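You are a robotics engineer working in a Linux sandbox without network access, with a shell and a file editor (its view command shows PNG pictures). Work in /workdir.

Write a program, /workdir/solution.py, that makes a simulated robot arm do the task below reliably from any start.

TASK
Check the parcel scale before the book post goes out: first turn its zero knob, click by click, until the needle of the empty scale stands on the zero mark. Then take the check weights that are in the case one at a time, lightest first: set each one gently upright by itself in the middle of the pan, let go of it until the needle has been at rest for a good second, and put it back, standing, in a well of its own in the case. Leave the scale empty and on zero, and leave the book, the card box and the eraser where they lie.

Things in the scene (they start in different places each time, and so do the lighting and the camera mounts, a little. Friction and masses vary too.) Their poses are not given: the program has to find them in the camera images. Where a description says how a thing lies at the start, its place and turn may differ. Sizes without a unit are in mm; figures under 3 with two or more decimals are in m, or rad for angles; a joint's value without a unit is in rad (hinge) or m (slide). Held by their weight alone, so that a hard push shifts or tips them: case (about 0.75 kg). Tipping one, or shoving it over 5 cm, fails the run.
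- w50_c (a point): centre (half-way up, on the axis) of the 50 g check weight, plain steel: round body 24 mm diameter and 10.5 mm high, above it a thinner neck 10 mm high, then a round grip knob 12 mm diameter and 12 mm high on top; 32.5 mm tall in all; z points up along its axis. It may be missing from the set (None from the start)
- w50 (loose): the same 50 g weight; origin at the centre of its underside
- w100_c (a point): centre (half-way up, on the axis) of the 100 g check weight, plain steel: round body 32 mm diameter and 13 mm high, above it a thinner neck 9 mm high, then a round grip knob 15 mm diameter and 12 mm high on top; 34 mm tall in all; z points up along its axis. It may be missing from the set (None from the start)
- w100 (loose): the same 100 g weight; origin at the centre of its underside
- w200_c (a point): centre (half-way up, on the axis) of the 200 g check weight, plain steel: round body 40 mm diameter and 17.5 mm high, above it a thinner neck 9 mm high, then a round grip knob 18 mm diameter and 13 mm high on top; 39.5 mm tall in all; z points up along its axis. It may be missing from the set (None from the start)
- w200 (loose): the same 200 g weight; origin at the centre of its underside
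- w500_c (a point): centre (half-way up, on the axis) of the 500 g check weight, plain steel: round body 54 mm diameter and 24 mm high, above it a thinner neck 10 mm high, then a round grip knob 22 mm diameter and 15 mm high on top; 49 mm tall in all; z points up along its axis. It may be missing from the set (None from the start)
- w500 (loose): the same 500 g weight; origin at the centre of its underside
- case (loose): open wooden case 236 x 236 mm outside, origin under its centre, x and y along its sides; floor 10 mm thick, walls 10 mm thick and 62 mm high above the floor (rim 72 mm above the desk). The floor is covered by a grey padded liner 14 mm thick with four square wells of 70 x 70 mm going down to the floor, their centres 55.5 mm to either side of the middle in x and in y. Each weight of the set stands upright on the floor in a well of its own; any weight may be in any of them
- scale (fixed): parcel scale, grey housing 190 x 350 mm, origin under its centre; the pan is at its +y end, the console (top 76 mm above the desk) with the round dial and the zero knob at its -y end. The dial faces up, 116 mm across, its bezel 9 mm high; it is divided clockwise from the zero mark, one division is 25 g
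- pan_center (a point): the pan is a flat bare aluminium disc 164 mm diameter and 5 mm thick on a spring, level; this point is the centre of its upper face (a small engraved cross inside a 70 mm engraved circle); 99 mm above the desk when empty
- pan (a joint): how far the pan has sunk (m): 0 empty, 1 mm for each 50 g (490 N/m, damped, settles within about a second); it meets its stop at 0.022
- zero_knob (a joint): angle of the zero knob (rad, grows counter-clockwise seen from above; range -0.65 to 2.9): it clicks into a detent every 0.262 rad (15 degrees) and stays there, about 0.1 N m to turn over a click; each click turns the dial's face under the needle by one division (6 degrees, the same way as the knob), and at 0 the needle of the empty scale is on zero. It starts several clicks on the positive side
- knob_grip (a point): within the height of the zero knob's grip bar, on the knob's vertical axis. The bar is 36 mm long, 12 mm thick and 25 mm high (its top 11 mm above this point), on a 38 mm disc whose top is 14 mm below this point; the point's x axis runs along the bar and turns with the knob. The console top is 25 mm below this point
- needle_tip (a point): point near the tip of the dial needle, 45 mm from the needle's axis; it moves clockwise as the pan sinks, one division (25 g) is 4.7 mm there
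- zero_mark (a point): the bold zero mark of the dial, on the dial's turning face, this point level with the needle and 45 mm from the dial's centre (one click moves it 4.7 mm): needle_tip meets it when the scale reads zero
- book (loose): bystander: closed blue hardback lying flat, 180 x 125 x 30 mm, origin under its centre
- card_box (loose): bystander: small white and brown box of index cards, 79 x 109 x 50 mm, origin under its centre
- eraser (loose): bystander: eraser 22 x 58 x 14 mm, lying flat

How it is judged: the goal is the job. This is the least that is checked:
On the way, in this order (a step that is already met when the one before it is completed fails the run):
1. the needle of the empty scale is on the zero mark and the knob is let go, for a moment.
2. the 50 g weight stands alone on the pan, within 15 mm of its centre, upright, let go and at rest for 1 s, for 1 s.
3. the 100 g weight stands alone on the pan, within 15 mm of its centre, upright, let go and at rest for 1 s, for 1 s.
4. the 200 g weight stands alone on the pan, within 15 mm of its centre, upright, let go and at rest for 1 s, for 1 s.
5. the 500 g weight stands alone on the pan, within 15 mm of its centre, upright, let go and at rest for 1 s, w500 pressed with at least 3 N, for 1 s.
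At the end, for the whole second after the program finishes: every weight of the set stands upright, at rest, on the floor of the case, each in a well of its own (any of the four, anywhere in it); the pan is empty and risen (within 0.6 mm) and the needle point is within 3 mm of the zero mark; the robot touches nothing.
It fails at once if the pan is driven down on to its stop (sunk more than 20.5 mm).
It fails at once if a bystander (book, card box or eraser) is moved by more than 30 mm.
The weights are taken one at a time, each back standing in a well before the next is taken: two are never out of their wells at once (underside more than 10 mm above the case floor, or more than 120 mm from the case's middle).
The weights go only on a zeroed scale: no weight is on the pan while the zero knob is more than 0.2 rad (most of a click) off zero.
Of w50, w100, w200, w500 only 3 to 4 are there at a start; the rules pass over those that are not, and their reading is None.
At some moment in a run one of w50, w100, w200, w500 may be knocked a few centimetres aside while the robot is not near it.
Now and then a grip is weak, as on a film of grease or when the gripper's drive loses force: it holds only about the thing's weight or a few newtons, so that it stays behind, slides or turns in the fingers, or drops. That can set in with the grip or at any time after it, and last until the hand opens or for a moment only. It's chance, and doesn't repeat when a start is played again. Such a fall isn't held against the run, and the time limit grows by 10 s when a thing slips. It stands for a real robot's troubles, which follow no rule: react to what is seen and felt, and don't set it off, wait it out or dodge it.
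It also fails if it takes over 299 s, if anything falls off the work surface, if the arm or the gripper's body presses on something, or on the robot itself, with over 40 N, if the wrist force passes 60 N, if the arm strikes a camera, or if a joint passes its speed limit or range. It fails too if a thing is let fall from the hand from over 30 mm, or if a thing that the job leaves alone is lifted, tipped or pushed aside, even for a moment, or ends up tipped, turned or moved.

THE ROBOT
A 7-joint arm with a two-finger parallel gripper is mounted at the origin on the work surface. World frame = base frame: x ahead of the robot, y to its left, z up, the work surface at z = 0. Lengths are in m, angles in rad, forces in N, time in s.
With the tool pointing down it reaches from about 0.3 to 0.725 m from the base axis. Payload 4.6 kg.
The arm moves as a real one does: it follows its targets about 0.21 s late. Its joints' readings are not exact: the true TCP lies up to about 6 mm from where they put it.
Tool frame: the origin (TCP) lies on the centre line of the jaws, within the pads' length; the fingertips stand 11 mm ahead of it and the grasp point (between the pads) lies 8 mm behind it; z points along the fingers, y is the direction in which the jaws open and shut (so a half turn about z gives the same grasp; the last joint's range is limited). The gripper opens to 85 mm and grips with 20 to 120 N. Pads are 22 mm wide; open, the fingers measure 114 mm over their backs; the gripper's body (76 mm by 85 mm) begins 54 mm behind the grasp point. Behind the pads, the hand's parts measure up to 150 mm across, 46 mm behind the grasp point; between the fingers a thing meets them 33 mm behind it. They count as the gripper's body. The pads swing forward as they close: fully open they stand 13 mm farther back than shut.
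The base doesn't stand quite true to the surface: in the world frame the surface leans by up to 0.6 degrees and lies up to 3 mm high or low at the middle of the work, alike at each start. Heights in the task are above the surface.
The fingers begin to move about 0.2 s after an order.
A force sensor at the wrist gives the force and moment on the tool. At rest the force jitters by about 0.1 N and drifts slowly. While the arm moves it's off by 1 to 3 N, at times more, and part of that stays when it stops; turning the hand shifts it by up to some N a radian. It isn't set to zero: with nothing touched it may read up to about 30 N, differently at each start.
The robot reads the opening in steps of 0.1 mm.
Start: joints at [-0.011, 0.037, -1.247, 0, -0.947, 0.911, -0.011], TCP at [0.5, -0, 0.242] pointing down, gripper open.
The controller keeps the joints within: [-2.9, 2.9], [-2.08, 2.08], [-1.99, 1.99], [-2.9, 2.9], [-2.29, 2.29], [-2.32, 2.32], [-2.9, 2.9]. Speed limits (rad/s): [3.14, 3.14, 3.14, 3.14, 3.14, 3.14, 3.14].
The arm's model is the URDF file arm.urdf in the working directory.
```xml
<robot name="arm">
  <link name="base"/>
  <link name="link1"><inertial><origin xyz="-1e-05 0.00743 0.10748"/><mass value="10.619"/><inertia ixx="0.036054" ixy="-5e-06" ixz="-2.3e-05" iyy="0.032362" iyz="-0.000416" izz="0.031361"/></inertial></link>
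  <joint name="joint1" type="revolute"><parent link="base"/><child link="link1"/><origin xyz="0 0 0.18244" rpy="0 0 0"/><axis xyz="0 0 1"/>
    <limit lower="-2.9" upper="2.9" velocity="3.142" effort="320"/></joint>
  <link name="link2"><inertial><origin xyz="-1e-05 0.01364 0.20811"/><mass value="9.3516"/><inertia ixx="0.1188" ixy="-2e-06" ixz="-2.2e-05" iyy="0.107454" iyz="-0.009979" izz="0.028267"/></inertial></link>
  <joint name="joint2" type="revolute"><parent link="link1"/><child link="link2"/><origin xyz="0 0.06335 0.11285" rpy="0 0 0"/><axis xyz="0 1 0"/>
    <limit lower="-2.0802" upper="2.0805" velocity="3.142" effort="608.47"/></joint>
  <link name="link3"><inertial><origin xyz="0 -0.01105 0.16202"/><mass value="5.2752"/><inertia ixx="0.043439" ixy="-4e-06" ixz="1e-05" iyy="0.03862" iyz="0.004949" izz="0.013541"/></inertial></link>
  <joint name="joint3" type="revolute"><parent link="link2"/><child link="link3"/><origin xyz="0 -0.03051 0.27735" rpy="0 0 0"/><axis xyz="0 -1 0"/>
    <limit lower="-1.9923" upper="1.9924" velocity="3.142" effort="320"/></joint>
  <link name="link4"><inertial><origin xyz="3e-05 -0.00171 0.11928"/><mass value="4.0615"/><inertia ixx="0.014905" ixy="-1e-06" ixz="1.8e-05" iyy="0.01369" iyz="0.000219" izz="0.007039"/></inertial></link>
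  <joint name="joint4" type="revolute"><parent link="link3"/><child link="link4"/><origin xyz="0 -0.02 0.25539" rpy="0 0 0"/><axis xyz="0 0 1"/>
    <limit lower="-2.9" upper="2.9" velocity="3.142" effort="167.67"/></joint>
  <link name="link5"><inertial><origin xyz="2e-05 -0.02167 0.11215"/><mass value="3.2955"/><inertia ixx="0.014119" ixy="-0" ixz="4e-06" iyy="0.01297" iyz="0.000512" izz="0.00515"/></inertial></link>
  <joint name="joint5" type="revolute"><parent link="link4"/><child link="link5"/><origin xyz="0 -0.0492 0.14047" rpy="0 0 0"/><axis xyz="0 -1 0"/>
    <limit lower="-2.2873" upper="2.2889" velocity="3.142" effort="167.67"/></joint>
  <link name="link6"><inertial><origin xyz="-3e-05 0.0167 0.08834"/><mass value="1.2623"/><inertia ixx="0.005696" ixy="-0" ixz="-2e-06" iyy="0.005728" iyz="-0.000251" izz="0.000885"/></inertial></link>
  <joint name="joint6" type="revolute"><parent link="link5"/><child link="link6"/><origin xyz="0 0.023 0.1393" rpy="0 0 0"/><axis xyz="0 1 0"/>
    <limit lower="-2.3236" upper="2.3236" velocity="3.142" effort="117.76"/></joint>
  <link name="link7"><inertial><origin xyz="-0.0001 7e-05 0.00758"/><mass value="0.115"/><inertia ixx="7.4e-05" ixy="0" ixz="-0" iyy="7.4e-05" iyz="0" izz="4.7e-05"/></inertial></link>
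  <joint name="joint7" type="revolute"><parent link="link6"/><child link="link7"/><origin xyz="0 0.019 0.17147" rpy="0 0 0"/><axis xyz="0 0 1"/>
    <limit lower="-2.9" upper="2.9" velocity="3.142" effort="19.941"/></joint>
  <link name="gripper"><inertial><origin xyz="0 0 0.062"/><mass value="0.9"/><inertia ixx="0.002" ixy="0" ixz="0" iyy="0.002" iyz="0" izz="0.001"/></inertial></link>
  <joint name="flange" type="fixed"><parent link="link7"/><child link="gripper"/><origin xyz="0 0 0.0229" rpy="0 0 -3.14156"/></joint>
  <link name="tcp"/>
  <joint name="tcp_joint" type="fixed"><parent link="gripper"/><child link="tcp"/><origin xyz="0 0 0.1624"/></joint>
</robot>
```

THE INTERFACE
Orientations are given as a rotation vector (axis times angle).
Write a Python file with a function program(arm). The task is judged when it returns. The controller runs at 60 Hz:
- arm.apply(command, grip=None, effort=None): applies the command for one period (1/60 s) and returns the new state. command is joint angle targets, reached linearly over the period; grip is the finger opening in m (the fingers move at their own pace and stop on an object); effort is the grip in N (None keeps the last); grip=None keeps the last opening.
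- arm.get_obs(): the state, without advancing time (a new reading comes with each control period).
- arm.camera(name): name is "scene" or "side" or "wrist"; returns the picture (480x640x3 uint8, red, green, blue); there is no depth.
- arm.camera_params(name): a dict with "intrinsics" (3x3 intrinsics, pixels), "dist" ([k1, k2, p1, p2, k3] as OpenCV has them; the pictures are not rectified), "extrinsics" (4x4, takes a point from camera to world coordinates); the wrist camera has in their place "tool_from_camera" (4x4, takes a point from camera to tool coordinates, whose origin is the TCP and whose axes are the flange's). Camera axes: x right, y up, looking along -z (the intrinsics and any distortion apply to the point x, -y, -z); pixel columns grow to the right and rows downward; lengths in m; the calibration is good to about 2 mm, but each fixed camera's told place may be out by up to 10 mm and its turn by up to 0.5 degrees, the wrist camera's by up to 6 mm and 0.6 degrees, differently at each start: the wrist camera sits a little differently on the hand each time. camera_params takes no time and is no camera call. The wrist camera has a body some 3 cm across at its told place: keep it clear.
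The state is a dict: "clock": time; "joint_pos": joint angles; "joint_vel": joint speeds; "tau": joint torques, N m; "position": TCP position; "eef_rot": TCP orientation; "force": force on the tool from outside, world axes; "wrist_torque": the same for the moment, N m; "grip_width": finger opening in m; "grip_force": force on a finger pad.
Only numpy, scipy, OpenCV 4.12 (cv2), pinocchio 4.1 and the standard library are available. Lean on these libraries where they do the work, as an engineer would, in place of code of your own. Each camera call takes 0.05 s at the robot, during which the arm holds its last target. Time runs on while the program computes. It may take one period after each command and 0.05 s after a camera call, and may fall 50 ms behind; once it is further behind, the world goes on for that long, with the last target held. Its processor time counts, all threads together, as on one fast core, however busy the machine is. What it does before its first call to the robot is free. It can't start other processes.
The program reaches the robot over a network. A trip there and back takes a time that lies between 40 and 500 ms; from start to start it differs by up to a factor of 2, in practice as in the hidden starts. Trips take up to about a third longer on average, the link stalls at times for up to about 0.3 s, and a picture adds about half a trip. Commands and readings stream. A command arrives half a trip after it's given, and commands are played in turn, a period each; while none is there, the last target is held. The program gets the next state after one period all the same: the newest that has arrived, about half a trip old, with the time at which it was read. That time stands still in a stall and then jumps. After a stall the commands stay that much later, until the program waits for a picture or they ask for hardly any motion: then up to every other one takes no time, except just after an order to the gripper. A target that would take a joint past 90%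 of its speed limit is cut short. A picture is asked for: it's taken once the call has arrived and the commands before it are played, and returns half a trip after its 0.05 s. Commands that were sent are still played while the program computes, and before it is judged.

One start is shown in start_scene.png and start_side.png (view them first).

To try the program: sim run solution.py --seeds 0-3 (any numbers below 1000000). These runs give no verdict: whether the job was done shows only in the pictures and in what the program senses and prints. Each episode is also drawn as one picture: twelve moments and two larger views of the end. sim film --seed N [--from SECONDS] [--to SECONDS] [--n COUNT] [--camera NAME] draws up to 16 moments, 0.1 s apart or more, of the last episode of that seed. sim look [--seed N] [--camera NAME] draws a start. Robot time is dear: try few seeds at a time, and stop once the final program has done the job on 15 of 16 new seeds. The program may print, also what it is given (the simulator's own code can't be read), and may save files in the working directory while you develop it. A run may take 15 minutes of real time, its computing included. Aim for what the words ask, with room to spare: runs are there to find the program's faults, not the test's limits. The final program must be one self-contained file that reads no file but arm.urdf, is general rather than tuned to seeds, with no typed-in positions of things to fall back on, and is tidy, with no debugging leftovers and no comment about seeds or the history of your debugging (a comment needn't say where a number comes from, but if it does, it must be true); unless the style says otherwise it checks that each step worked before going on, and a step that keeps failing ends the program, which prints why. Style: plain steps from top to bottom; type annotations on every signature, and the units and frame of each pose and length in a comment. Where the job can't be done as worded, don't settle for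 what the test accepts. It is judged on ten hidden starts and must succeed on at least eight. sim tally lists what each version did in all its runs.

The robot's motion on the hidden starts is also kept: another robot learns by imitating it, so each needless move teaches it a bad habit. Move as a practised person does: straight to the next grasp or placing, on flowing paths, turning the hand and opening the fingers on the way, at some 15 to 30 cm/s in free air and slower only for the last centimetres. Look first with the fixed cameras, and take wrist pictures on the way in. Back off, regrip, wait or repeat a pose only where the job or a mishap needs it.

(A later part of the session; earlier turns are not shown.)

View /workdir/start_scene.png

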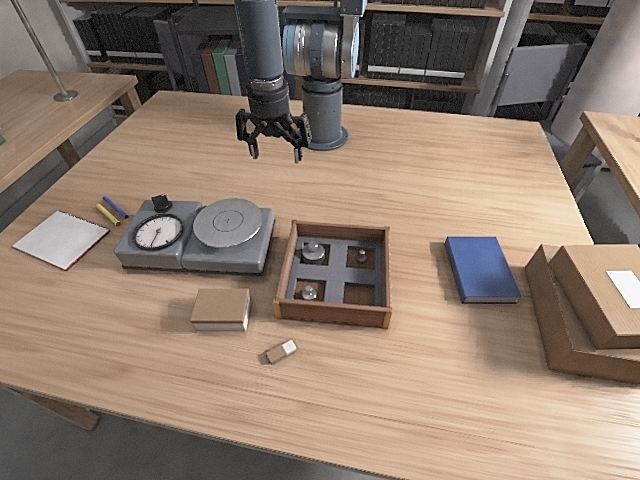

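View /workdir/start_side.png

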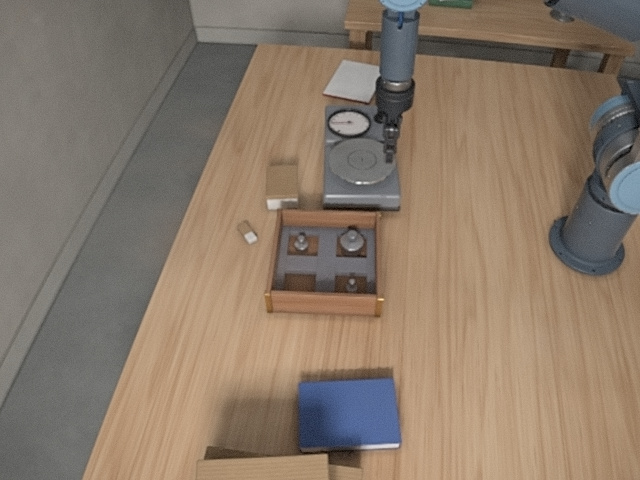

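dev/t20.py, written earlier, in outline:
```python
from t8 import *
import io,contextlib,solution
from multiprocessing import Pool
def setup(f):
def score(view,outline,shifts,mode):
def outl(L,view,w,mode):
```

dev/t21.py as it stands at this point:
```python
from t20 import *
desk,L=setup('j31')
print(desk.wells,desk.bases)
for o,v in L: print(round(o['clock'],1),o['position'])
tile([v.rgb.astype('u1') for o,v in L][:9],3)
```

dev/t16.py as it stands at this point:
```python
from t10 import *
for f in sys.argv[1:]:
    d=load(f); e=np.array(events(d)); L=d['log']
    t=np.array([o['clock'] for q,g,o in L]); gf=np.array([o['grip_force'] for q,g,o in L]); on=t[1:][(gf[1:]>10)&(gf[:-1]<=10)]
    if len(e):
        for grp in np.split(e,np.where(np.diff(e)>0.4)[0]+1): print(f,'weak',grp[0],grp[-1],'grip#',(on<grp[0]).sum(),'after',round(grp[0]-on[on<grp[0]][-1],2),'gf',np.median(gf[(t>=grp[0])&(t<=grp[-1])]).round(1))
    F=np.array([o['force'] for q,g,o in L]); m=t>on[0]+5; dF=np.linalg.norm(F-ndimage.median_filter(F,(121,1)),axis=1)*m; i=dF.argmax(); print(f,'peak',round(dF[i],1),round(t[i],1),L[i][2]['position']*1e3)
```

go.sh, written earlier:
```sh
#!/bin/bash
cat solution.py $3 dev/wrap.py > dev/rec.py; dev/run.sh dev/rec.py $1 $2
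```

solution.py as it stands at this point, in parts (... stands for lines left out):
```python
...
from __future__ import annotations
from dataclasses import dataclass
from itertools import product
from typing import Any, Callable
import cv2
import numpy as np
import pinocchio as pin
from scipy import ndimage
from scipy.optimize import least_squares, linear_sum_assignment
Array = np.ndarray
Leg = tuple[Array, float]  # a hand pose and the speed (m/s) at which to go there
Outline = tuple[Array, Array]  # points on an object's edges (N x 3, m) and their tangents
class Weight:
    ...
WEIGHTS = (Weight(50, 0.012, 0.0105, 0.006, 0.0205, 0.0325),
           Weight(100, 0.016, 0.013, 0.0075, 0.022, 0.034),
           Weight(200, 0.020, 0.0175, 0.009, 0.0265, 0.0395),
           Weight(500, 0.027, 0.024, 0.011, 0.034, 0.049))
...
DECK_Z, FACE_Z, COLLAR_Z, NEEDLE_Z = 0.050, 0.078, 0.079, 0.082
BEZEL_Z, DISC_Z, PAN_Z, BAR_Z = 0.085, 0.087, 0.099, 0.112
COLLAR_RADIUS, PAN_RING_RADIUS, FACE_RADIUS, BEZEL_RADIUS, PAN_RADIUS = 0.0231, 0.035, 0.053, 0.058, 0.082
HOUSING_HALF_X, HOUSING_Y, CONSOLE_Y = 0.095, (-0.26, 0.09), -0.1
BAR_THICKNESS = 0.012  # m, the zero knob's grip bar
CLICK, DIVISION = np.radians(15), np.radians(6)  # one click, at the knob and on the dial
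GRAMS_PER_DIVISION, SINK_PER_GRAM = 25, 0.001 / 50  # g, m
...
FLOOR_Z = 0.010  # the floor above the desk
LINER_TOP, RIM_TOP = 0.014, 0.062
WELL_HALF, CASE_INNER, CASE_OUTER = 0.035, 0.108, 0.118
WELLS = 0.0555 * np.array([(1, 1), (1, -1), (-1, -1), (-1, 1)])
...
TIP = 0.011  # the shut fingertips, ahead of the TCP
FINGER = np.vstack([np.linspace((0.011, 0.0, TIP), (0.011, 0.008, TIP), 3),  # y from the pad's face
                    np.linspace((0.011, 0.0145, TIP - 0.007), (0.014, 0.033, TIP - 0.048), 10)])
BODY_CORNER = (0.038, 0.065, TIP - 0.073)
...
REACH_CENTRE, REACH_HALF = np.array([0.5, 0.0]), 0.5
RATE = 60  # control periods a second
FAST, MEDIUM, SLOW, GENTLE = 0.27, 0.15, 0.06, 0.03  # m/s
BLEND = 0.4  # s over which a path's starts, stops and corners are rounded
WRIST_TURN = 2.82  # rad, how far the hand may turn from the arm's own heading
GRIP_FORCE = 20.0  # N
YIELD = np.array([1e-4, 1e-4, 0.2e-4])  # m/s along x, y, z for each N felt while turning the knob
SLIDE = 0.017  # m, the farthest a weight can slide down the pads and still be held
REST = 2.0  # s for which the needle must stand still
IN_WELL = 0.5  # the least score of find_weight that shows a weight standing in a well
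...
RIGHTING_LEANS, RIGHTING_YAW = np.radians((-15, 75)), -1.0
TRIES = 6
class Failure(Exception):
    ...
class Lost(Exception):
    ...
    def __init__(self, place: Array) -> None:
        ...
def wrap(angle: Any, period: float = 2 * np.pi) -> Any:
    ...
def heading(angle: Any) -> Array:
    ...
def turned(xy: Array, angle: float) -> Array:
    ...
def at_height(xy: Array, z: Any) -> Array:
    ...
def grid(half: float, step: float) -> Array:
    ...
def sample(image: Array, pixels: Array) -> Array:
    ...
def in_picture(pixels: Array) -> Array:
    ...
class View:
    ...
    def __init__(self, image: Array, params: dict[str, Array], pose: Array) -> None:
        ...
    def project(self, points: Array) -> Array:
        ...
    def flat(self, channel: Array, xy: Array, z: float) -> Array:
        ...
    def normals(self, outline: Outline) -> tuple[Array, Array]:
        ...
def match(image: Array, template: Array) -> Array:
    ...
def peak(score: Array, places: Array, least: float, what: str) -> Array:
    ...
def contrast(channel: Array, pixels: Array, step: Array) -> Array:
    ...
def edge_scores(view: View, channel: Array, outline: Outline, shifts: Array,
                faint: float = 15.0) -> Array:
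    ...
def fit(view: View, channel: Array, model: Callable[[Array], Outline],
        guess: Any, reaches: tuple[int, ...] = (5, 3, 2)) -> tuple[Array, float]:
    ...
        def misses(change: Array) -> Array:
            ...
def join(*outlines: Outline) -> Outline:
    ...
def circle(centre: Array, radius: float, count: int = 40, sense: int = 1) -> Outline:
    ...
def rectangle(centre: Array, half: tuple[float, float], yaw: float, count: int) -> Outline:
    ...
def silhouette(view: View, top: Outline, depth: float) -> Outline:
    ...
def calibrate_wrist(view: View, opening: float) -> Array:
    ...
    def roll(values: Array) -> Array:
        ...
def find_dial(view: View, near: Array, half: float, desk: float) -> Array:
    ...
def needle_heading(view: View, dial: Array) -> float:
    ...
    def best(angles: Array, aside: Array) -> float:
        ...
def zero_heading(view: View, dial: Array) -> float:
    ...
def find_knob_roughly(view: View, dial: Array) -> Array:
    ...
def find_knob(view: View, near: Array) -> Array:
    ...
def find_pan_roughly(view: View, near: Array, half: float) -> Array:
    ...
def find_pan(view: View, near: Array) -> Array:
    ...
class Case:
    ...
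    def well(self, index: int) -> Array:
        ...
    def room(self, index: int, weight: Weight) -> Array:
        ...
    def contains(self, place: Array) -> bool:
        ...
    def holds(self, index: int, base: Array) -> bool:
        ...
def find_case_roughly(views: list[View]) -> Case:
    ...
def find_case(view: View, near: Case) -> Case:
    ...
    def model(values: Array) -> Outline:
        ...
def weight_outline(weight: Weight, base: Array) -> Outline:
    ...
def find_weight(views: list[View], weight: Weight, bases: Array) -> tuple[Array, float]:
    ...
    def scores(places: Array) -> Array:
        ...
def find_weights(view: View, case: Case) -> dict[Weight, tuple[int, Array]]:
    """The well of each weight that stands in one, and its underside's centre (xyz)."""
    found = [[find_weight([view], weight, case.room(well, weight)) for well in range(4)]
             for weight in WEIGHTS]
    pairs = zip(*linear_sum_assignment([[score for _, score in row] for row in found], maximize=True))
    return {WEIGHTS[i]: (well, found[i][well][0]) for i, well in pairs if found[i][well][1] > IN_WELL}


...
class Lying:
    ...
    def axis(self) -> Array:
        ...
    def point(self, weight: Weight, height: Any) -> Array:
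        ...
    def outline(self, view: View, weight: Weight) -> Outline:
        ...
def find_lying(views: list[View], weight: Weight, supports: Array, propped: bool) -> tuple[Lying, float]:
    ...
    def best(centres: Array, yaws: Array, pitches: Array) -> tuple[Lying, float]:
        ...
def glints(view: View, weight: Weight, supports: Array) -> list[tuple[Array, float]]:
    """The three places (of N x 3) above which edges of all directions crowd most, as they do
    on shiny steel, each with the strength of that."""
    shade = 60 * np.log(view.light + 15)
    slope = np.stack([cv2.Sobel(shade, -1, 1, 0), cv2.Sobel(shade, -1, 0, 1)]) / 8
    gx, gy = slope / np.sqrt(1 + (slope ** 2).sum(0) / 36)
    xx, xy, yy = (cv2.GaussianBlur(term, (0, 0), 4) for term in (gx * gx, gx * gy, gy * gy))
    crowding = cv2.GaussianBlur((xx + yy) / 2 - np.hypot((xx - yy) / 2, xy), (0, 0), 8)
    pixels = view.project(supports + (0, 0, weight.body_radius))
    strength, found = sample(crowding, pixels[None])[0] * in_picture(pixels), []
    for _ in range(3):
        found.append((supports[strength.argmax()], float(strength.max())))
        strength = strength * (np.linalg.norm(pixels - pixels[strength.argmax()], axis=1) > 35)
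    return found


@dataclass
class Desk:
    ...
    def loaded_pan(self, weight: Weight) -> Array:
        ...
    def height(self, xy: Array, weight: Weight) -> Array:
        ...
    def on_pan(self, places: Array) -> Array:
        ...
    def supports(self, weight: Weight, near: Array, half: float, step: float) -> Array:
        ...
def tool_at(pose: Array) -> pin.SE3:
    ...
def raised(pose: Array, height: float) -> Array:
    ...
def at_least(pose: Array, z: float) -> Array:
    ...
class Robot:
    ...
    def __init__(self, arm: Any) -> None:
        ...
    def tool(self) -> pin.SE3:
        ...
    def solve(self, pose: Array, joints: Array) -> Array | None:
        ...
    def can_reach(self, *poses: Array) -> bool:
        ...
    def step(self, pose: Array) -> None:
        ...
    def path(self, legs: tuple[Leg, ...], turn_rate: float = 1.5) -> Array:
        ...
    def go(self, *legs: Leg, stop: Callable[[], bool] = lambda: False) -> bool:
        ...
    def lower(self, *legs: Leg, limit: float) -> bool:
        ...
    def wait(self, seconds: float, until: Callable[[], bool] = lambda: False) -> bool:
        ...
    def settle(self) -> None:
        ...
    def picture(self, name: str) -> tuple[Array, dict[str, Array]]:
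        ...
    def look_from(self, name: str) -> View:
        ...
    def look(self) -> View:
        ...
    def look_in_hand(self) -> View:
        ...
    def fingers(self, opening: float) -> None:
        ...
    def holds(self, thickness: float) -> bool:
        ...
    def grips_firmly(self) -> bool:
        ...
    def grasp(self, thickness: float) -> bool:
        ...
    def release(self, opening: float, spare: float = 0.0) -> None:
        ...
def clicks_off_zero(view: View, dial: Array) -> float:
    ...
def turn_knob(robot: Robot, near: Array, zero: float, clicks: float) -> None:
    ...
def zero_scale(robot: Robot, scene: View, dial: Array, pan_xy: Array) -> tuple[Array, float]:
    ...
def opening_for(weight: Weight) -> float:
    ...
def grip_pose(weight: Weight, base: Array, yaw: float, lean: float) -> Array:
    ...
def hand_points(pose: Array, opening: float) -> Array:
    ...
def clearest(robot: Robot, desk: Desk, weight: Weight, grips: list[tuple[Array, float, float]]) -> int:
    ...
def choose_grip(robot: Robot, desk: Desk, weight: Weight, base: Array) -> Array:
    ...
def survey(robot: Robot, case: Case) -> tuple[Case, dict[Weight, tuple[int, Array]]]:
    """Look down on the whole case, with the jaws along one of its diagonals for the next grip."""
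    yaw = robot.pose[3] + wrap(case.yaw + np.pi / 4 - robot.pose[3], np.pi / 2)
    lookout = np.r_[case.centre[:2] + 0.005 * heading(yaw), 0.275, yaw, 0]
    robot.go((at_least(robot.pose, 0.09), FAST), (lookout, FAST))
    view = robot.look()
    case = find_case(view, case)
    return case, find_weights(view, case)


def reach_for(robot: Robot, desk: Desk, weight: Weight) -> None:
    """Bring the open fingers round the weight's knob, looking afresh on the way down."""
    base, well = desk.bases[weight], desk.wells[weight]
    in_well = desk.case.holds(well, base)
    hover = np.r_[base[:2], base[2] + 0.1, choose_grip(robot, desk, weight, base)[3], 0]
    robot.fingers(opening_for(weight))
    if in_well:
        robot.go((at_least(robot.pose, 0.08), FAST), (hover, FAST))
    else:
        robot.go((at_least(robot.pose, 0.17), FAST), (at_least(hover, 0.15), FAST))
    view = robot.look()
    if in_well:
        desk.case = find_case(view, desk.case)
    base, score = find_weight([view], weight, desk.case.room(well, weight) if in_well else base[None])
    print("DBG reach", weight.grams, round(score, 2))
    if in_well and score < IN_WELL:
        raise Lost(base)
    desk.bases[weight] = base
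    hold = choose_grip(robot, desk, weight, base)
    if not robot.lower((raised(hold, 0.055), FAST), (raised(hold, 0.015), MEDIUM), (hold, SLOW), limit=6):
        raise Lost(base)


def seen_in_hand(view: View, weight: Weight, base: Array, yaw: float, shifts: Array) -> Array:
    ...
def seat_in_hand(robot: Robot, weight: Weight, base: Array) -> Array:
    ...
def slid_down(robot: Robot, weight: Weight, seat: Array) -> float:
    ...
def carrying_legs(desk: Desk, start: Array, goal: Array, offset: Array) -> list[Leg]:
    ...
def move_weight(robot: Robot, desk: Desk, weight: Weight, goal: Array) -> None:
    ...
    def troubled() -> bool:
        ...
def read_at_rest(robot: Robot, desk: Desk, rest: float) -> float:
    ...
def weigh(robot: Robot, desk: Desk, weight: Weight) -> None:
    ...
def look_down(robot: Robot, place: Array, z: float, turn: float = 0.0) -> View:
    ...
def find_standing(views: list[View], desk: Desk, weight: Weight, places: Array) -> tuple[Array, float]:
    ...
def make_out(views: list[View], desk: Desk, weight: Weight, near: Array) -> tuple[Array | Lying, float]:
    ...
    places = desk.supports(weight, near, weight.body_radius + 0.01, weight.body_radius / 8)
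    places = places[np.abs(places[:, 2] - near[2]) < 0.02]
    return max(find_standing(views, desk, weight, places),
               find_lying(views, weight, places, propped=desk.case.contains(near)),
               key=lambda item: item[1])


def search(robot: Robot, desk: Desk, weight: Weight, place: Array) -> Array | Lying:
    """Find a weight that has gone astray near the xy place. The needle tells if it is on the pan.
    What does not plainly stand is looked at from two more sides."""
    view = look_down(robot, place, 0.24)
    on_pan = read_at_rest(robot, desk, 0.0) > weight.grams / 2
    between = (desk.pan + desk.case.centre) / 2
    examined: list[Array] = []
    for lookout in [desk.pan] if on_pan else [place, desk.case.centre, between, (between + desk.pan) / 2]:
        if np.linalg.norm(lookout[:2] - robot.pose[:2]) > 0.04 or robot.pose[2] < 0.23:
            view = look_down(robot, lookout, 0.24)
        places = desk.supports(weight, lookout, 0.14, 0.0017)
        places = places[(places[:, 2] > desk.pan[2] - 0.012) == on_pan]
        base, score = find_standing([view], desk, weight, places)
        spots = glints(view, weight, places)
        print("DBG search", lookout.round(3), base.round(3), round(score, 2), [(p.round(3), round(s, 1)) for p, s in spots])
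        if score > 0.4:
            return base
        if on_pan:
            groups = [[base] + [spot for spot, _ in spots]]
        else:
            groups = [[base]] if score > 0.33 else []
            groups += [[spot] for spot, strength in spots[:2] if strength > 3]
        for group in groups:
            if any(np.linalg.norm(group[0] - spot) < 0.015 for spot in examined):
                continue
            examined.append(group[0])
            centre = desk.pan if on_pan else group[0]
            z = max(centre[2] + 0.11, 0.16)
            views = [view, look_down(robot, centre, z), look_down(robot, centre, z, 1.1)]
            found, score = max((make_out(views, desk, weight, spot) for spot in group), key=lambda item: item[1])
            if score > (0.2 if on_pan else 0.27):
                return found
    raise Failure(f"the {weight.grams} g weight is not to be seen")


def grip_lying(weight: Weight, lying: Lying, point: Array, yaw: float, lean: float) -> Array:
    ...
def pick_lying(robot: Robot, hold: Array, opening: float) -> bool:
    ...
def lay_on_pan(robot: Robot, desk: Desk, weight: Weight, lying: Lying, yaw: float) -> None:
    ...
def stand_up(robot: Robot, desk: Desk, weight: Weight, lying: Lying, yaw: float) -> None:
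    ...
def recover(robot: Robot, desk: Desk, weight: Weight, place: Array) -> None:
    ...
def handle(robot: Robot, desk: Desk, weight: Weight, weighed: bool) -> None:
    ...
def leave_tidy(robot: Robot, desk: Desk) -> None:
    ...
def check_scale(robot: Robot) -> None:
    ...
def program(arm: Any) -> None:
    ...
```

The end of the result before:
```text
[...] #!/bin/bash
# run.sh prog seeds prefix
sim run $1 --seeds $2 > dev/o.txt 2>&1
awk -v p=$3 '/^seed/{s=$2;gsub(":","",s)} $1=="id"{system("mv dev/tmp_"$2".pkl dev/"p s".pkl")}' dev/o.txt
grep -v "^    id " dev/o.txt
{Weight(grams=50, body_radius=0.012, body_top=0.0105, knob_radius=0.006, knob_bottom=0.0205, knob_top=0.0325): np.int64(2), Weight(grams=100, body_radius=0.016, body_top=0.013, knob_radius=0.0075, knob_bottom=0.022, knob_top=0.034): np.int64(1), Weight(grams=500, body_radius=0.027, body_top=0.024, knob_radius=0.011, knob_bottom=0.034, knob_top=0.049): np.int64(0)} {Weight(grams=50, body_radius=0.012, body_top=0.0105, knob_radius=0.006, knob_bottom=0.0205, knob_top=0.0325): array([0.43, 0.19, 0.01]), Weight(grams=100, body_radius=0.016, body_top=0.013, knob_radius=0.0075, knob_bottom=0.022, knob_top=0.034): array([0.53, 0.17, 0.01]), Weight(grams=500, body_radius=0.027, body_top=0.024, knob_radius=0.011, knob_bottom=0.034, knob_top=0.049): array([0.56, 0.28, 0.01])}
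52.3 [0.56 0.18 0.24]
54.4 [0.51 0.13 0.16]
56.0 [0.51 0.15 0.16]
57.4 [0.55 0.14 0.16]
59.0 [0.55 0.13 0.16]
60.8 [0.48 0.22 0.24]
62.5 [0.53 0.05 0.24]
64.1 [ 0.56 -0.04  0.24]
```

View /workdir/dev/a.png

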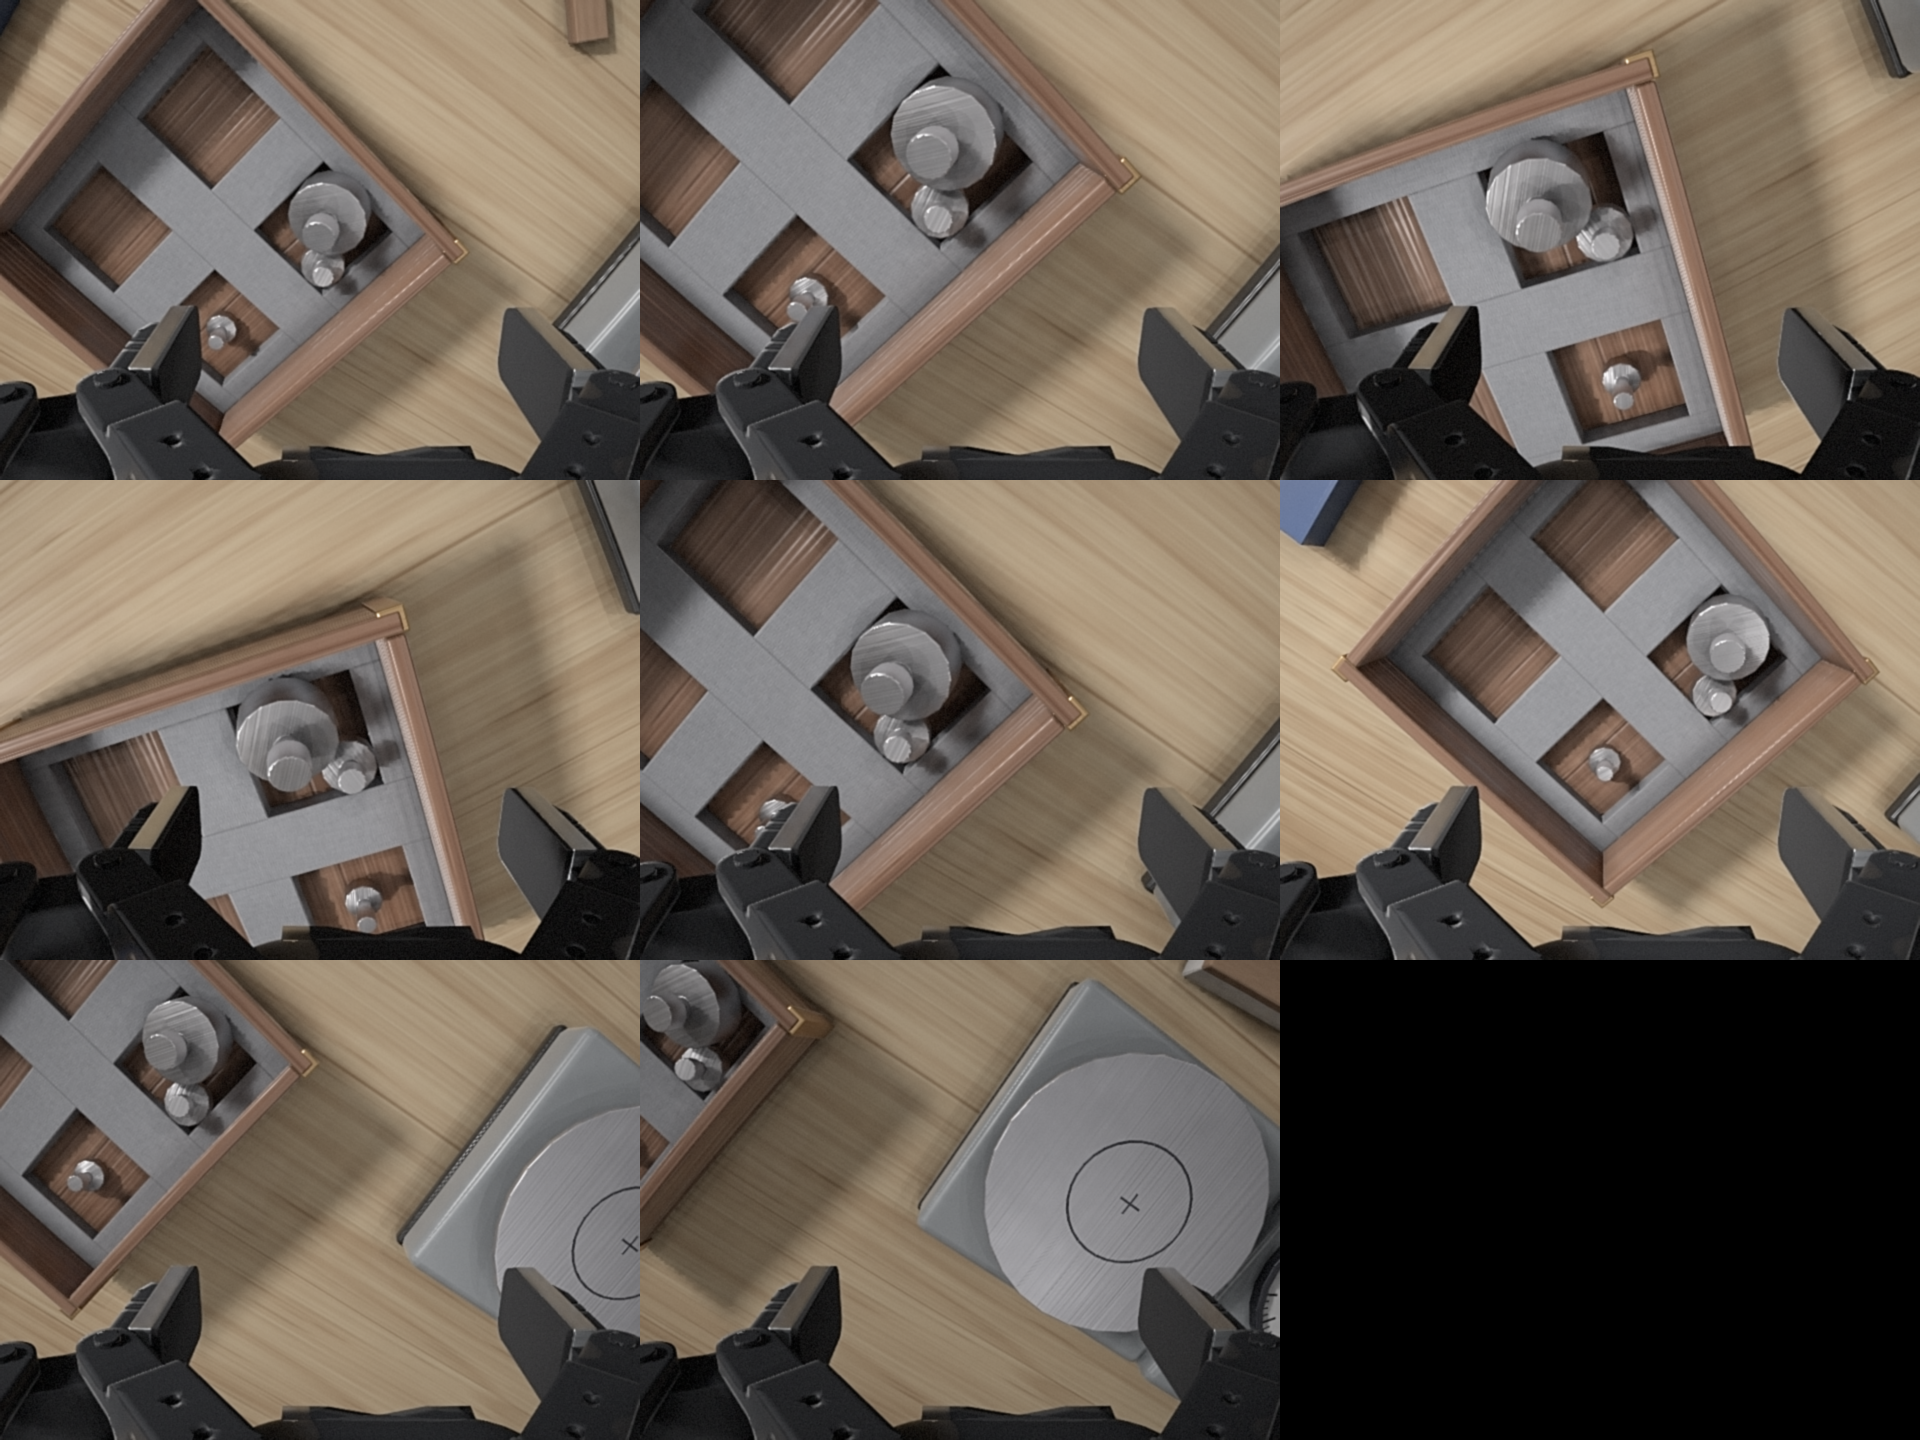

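```bash
cd /workdir && cat > dev/t21.py <<'EOF'
from t20 import *
desk,L=setup('j31'); w=WEIGHTS[3]
for o,view in [L[0],L[5]]:
    for other,well in desk.wells.items():
        if other!=w:
            b,s=find_weight([view],other,desk.case.room(well,other)); print(other.grams,(b-desk.bases[other])*1e3,s)
            if s>0.5: desk.bases[other]=b
    P=desk.supports(w,o['position'],0.14,0.0017); P=P[P[:,2]<0.08]
    inw=P[np.abs(P[:,2]-desk.case.centre[2])<0.001]
    for dz in (0,0.007,0.014):
        t=time.time(); b,s=find_standing([view],desk,w,inw+(0,0,dz)); print(dz,b*1e3,s,time.time()-t)
    print(find_standing([view],desk,w,P))
EOF
python3 dev/t21.py
```

```text
50 [-3.5   3.03  0.  ] 0.7728899717330933
100 [-16.93 -15.61   0.  ] 0.5070387721061707
0 [547.26 171.26  10.59] 0.24417187571525573 0.035772085189819336
0.007 [548.76 172.51  17.59] 0.4766097366809845 0.034830331802368164
0.014 [550.21 173.46  24.59] 0.4464612603187561 0.03655433654785156
(array([0.55, 0.17, 0.01]), np.float64(0.2464365243911743))
50 [-0.95  1.66  0.  ] 0.825049638748169
100 [-0.2   1.16  0.  ] 0.5946341753005981
0 [546.85 172.38  10.59] 0.25398923754692077 0.043908119201660156
0.007 [543.95 173.58  17.59] 0.43637073040008545 0.04469704627990723
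0.014 [547.35 175.98  24.59] 0.48294755816459656 0.042769670486450195
(array([0.55, 0.17, 0.01]), np.float64(0.25398923754692077))
```

```bash
cd /workdir && cat > dev/p3.py <<'EOF'
s=open('solution.py').read()
def rep(a,b):
    global s
    assert s.count(a)==1,(s.count(a),a)
    s=s.replace(a,b)
rep('''def search(robot''','''def find_askew(robot: Robot, desk: Desk, weight: Weight) -> Array:
    """A weight that stands in a well with one side up on the liner: its underside's centre (xyz)."""
    view = look_down(robot, desk.case.centre, 0.24)
    for other, well in desk.wells.items():
        base, score = find_weight([view], other, desk.case.room(well, other))
        if other != weight and score > IN_WELL:
            desk.bases[other] = base
    places = desk.supports(weight, desk.case.centre, 0.14, 0.0017)
    floors = places[np.abs(places[:, 2] - desk.case.centre[2]) < 0.001]
    base, score = find_weight([view], weight, floors + (0, 0, LINER_TOP / 2))
    if score < 0.38:
        raise Failure(f"the {weight.grams} g weight is not to be seen")
    return base


def search(robot''')
rep('''                return found
    raise Failure(f"the {weight.grams} g weight is not to be seen")
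''','''                return found
    if on_pan:
        raise Failure(f"the {weight.grams} g weight cannot be made out on the pan")
    return find_askew(robot, desk, weight)
''')
rep('''    return {WEIGHTS[i]: (well''','''    print("DBG", np.array([[score for _, score in row] for row in found]).round(2).tolist())
    return {WEIGHTS[i]: (well''')
rep('''    case = find_case(view, case)
    return case, find_weights''','''    case = find_case(view, case)
    print("DBG case", case.centre.round(4))
    return case, find_weights''')
rep('''    print("DBG reach", weight.grams, round(score, 2))''','''    print("DBG reach", weight.grams, round(score, 2), desk.case.centre.round(4), (1e3*(base-desk.bases[weight])).round(1))''')
open('solution.py','w').write(s)
EOF
python3 dev/p3.py; dev/go.sh 37-40 k; python3 dev/t16.py k37 k38 k39 k40
```

```text
seed 37: ran (56.7 s, 1.27 s of it while the program computed)
  peaks (forces smoothed over 0.04 s; joint_speed as a share of its limit): {'wrist_N': 19.77, 'joint_speed': 0.6}
  printed:
    Turning the zero knob by 7.0 clicks
    DBG case [0.4967 0.2012 0.0115]
    DBG [[0.42, 0.41, 0.18, 0.83], [0.38, 0.78, 0.2, 0.44], [0.36, 0.41, 0.24, 0.26], [0.96, 0.35, 0.35, 0.31]]
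    DBG reach 50 0.83 [0.4946 0.2025 0.0109] [-1.9  1.4 -0.7]
    The 50 g weight reads about 49 g
    DBG pan [-1.2  1.3  0. ] 0.42
    DBG reach 100 0.86 [0.4945 0.2015 0.0103] [-1.1  0.7 -1.3]
    The 100 g weight reads about 99 g
    DBG pan [-0.8  1.3  0. ] 0.4
    DBG reach 500 0.73 [0.4946 0.2019 0.0108] [-1.7  1.4 -0.7]
    The 500 g weight reads about 501 g
    DBG pan [-0.2  1.3  0. ] 0.42
    DBG case [0.4966 0.2014 0.0109]
    DBG [[0.42, 0.41, 0.2, 0.85], [0.34, 0.8, 0.2, 0.36], [0.37, 0.42, 0.21, 0.23], [0.98, 0.34, 0.3, 0.42]]
    Done: the scale is empty and on zero, and the weights are back in the case
seed 38: ran (69.28 s, 1.44 s of it while the program computed)
  peaks (forces smoothed over 0.04 s; joint_speed as a share of its limit): {'wrist_N': 21.9, 'joint_speed': 0.52}
  printed:
    Turning the zero knob by 5.0 clicks
    DBG case [0.4973 0.1722 0.0102]
    DBG [[0.42, 0.46, 0.82, 0.44], [0.25, 0.99, 0.45, 0.46], [0.38, 0.46, 0.33, 1.06], [1.07, 0.34, 0.37, 0.36]]
    DBG reach 50 0.78 [0.4966 0.1717 0.0109] [-1.4 -0.8  0.7]
    The 50 g weight reads about 47 g
    DBG pan [0.2 0.3 0. ] 0.36
    DBG reach 100 0.87 [0.4958 0.1719 0.011 ] [-0.5 -0.1  0.8]
    The 100 g weight reads about 97 g
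    DBG pan [-0.5 -0.5  0. ] 0.36
    DBG reach 200 0.89 [0.4956 0.1727 0.0111] [-1.7  0.4  0.9]
    The 200 g weight reads about 199 g
    DBG pan [ 0.  -0.8  0. ] 0.37
    DBG reach 500 0.92 [0.495  0.1728 0.0102] [-1.3  0.4 -0. ]
    The 500 g weight reads about 502 g
    DBG pan [-0.5 -0.5  0. ] 0.42
    DBG case [0.4971 0.1724 0.0101]
    DBG [[0.42, 0.46, 0.81, 0.43], [0.28, 0.98, 0.49, 0.48], [0.37, 0.45, 0.33, 1.06], [1.05, 0.32, 0.39, 0.39]]
    Done: the scale is empty and on zero, and the weights are back in the case
seed 39: ran (80.32 s, 1.87 s of it while the program computed)
  peaks (forces smoothed over 0.04 s; joint_speed as a share of its limit): {'wrist_N': 19.62, 'joint_speed': 0.61}
  printed:
    Turning the zero knob by 6.0 clicks
    DBG case [0.4817 0.1902 0.0126]
    DBG [[0.48, 0.53, 0.85, 0.41], [0.94, 0.39, 0.42, 0.48], [0.42, 0.46, 0.29, 1.08], [0.25, 1.01, 0.28, 0.36]]
    DBG reach 50 0.83 [0.4811 0.1893 0.0111] [-1.3 -1.4 -1.5]
    The 50 g weight reads about 46 g
    DBG pan [0.2 0.  0. ] 0.39
    DBG reach 100 0.95 [0.4804 0.19   0.011 ] [-0.9 -0.4 -1.7]
    The 100 g weight reads about 94 g
    DBG pan [0.5 0.3 0. ] 0.49
    The 100 g weight has gone astray: searching for it
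    DBG search [ 0.543 -0.083  0.101] [ 0.54  -0.066  0.099] 0.47 [(array([ 0.513, -0.083,  0.099]), 2.6), (array([ 0.547, -0.081,  0.099]), 2.3), (array([ 0.577, -0.071,  0.099]), 1.8)]
    DBG reach 100 0.51 [0.4804 0.19   0.011 ] [ 0.8 -0.3  0. ]
    DBG reach 200 0.93 [0.4809 0.1904 0.0113] [-1.3  0.8 -1.3]
    The 200 g weight reads about 198 g
    DBG pan [-0.2 -0.3  0. ] 0.49
    DBG reach 500 0.95 [0.4809 0.1896 0.0113] [ 0.1 -0.8 -1.3]
    The 500 g weight has gone astray: searching for it
    DBG search [0.542 0.143] [0.542 0.144 0.011] 0.79 [(array([0.512, 0.165, 0.011]), 3.3), (array([0.406, 0.138, 0.011]), 3.1), (array([0.57 , 0.124, 0.011]), 3.0)]
    DBG reach 500 0.92 [0.4811 0.1895 0.0115] [-0.7 -0.1  0.1]
    The 500 g weight reads about 501 g
    DBG pan [-0.2 -0.5  0. ] 0.48
    DBG case [0.4819 0.1904 0.0135]
    DBG [[0.48, 0.52, 0.83, 0.42], [0.93, 0.4, 0.43, 0.46], [0.43, 0.41, 0.31, 1.06], [0.28, 0.99, 0.33, 0.36]]
    Done: the scale is empty and on zero, and the weights are back in the case
seed 40: ran (74.43 s, 3.53 s of it while the program computed)
  peaks (forces smoothed over 0.04 s; joint_speed as a share of its limit): {'wrist_N': 14.05, 'joint_speed': 0.59}
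  printed:
    Turning the zero knob by 8.0 clicks
    DBG case [0.5713 0.2964 0.0121]
    DBG [[0.52, 0.34, 0.18, 0.48], [0.98, 0.46, 0.23, 0.43], [0.45, 0.85, 0.25, 0.35], [0.36, 0.37, 0.32, 0.8]]
    DBG reach 100 0.86 [0.5693 0.2949 0.0102] [-1.3 -1.1 -1.8]
    The 100 g weight reads about 96 g
    DBG pan [ 1.5 -2.3  0. ] 0.41
    DBG reach 200 0.78 [0.5705 0.2948 0.0104] [ 12.5 -13.6  -1.6]
    The 200 g weight reads about 199 g
    DBG pan [0.  0.3 0. ] 0.46
    The 200 g weight has gone astray: searching for it
    DBG search [ 0.608 -0.085  0.102] [ 0.621 -0.072  0.098] 0.46 [(array([ 0.646, -0.086,  0.098]), 2.4), (array([ 0.612, -0.059,  0.098]), 1.9), (array([ 0.615, -0.09 ,  0.098]), 1.7)]
    DBG reach 200 0.39 [0.5705 0.2948 0.0104] [-0.8 -0.3  0. ]
    DBG reach 500 0.7 [0.57   0.2941 0.0121] [-2.6 -2.3 -0. ]
    The 500 g weight reads about 498 g
    DBG pan [0. 0. 0.] 0.39
    The 500 g weight has gone astray: searching for it
    DBG search [ 0.608 -0.085  0.102] [ 0.609 -0.065  0.092] 0.37 [(array([ 0.646, -0.088,  0.092]), 2.1), (array([ 0.606, -0.076,  0.092]), 1.8), (array([ 0.583, -0.078,  0.092]), 1.6)]
    DBG reach 500 0.47 [0.57   0.2941 0.0121] [0.2 0.3 0. ]
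    DBG case [0.5698 0.2941 0.0114]
    DBG [[0.43, 0.45, 0.2, 0.33], [0.85, 0.5, 0.24, 0.34], [0.43, 1.02, 0.28, 0.39], [0.33, 0.42, 0.31, 0.93]]
    Done: the scale is empty and on zero, and the weights are back in the case
seed 37 drawn, picture: /workdir/pics/film_78_37.png
seed 38 drawn, picture: /workdir/pics/film_78_38.png
seed 39 drawn, picture: /workdir/pics/film_78_39.png
seed 40 drawn, picture: /workdir/pics/film_78_40.png
4 run
k37 weak 29.87 29.9 grip# 4 after 1.29 gf 7.3
k37 peak 13.1 41.8 [547.55 270.51  54.23]
k38 peak 15.0 54.6 [551.52 229.9   53.64]
k39 weak 36.13 36.27 grip# 5 after 0.72 gf 6.1
k39 weak 61.43 61.43 grip# 9 after 0.8 gf nan
k39 peak 14.9 66.8 [541.06 144.24  54.87]
k40 weak 38.32 38.32 grip# 5 after 0.96 gf nan
k40 weak 57.43 57.43 grip# 8 after 0.85 gf nan
k40 peak 13.1 49.6 [514.84 353.25  55.48]
numpy/_core/fromnumeric.py:3860: RuntimeWarning: Mean of empty slice.
  return _methods._mean(a, axis=axis, dtype=dtype,
numpy/_core/_methods.py:144: RuntimeWarning: invalid value encountered in scalar divide
  ret = ret.dtype.type(ret / rcount)
```

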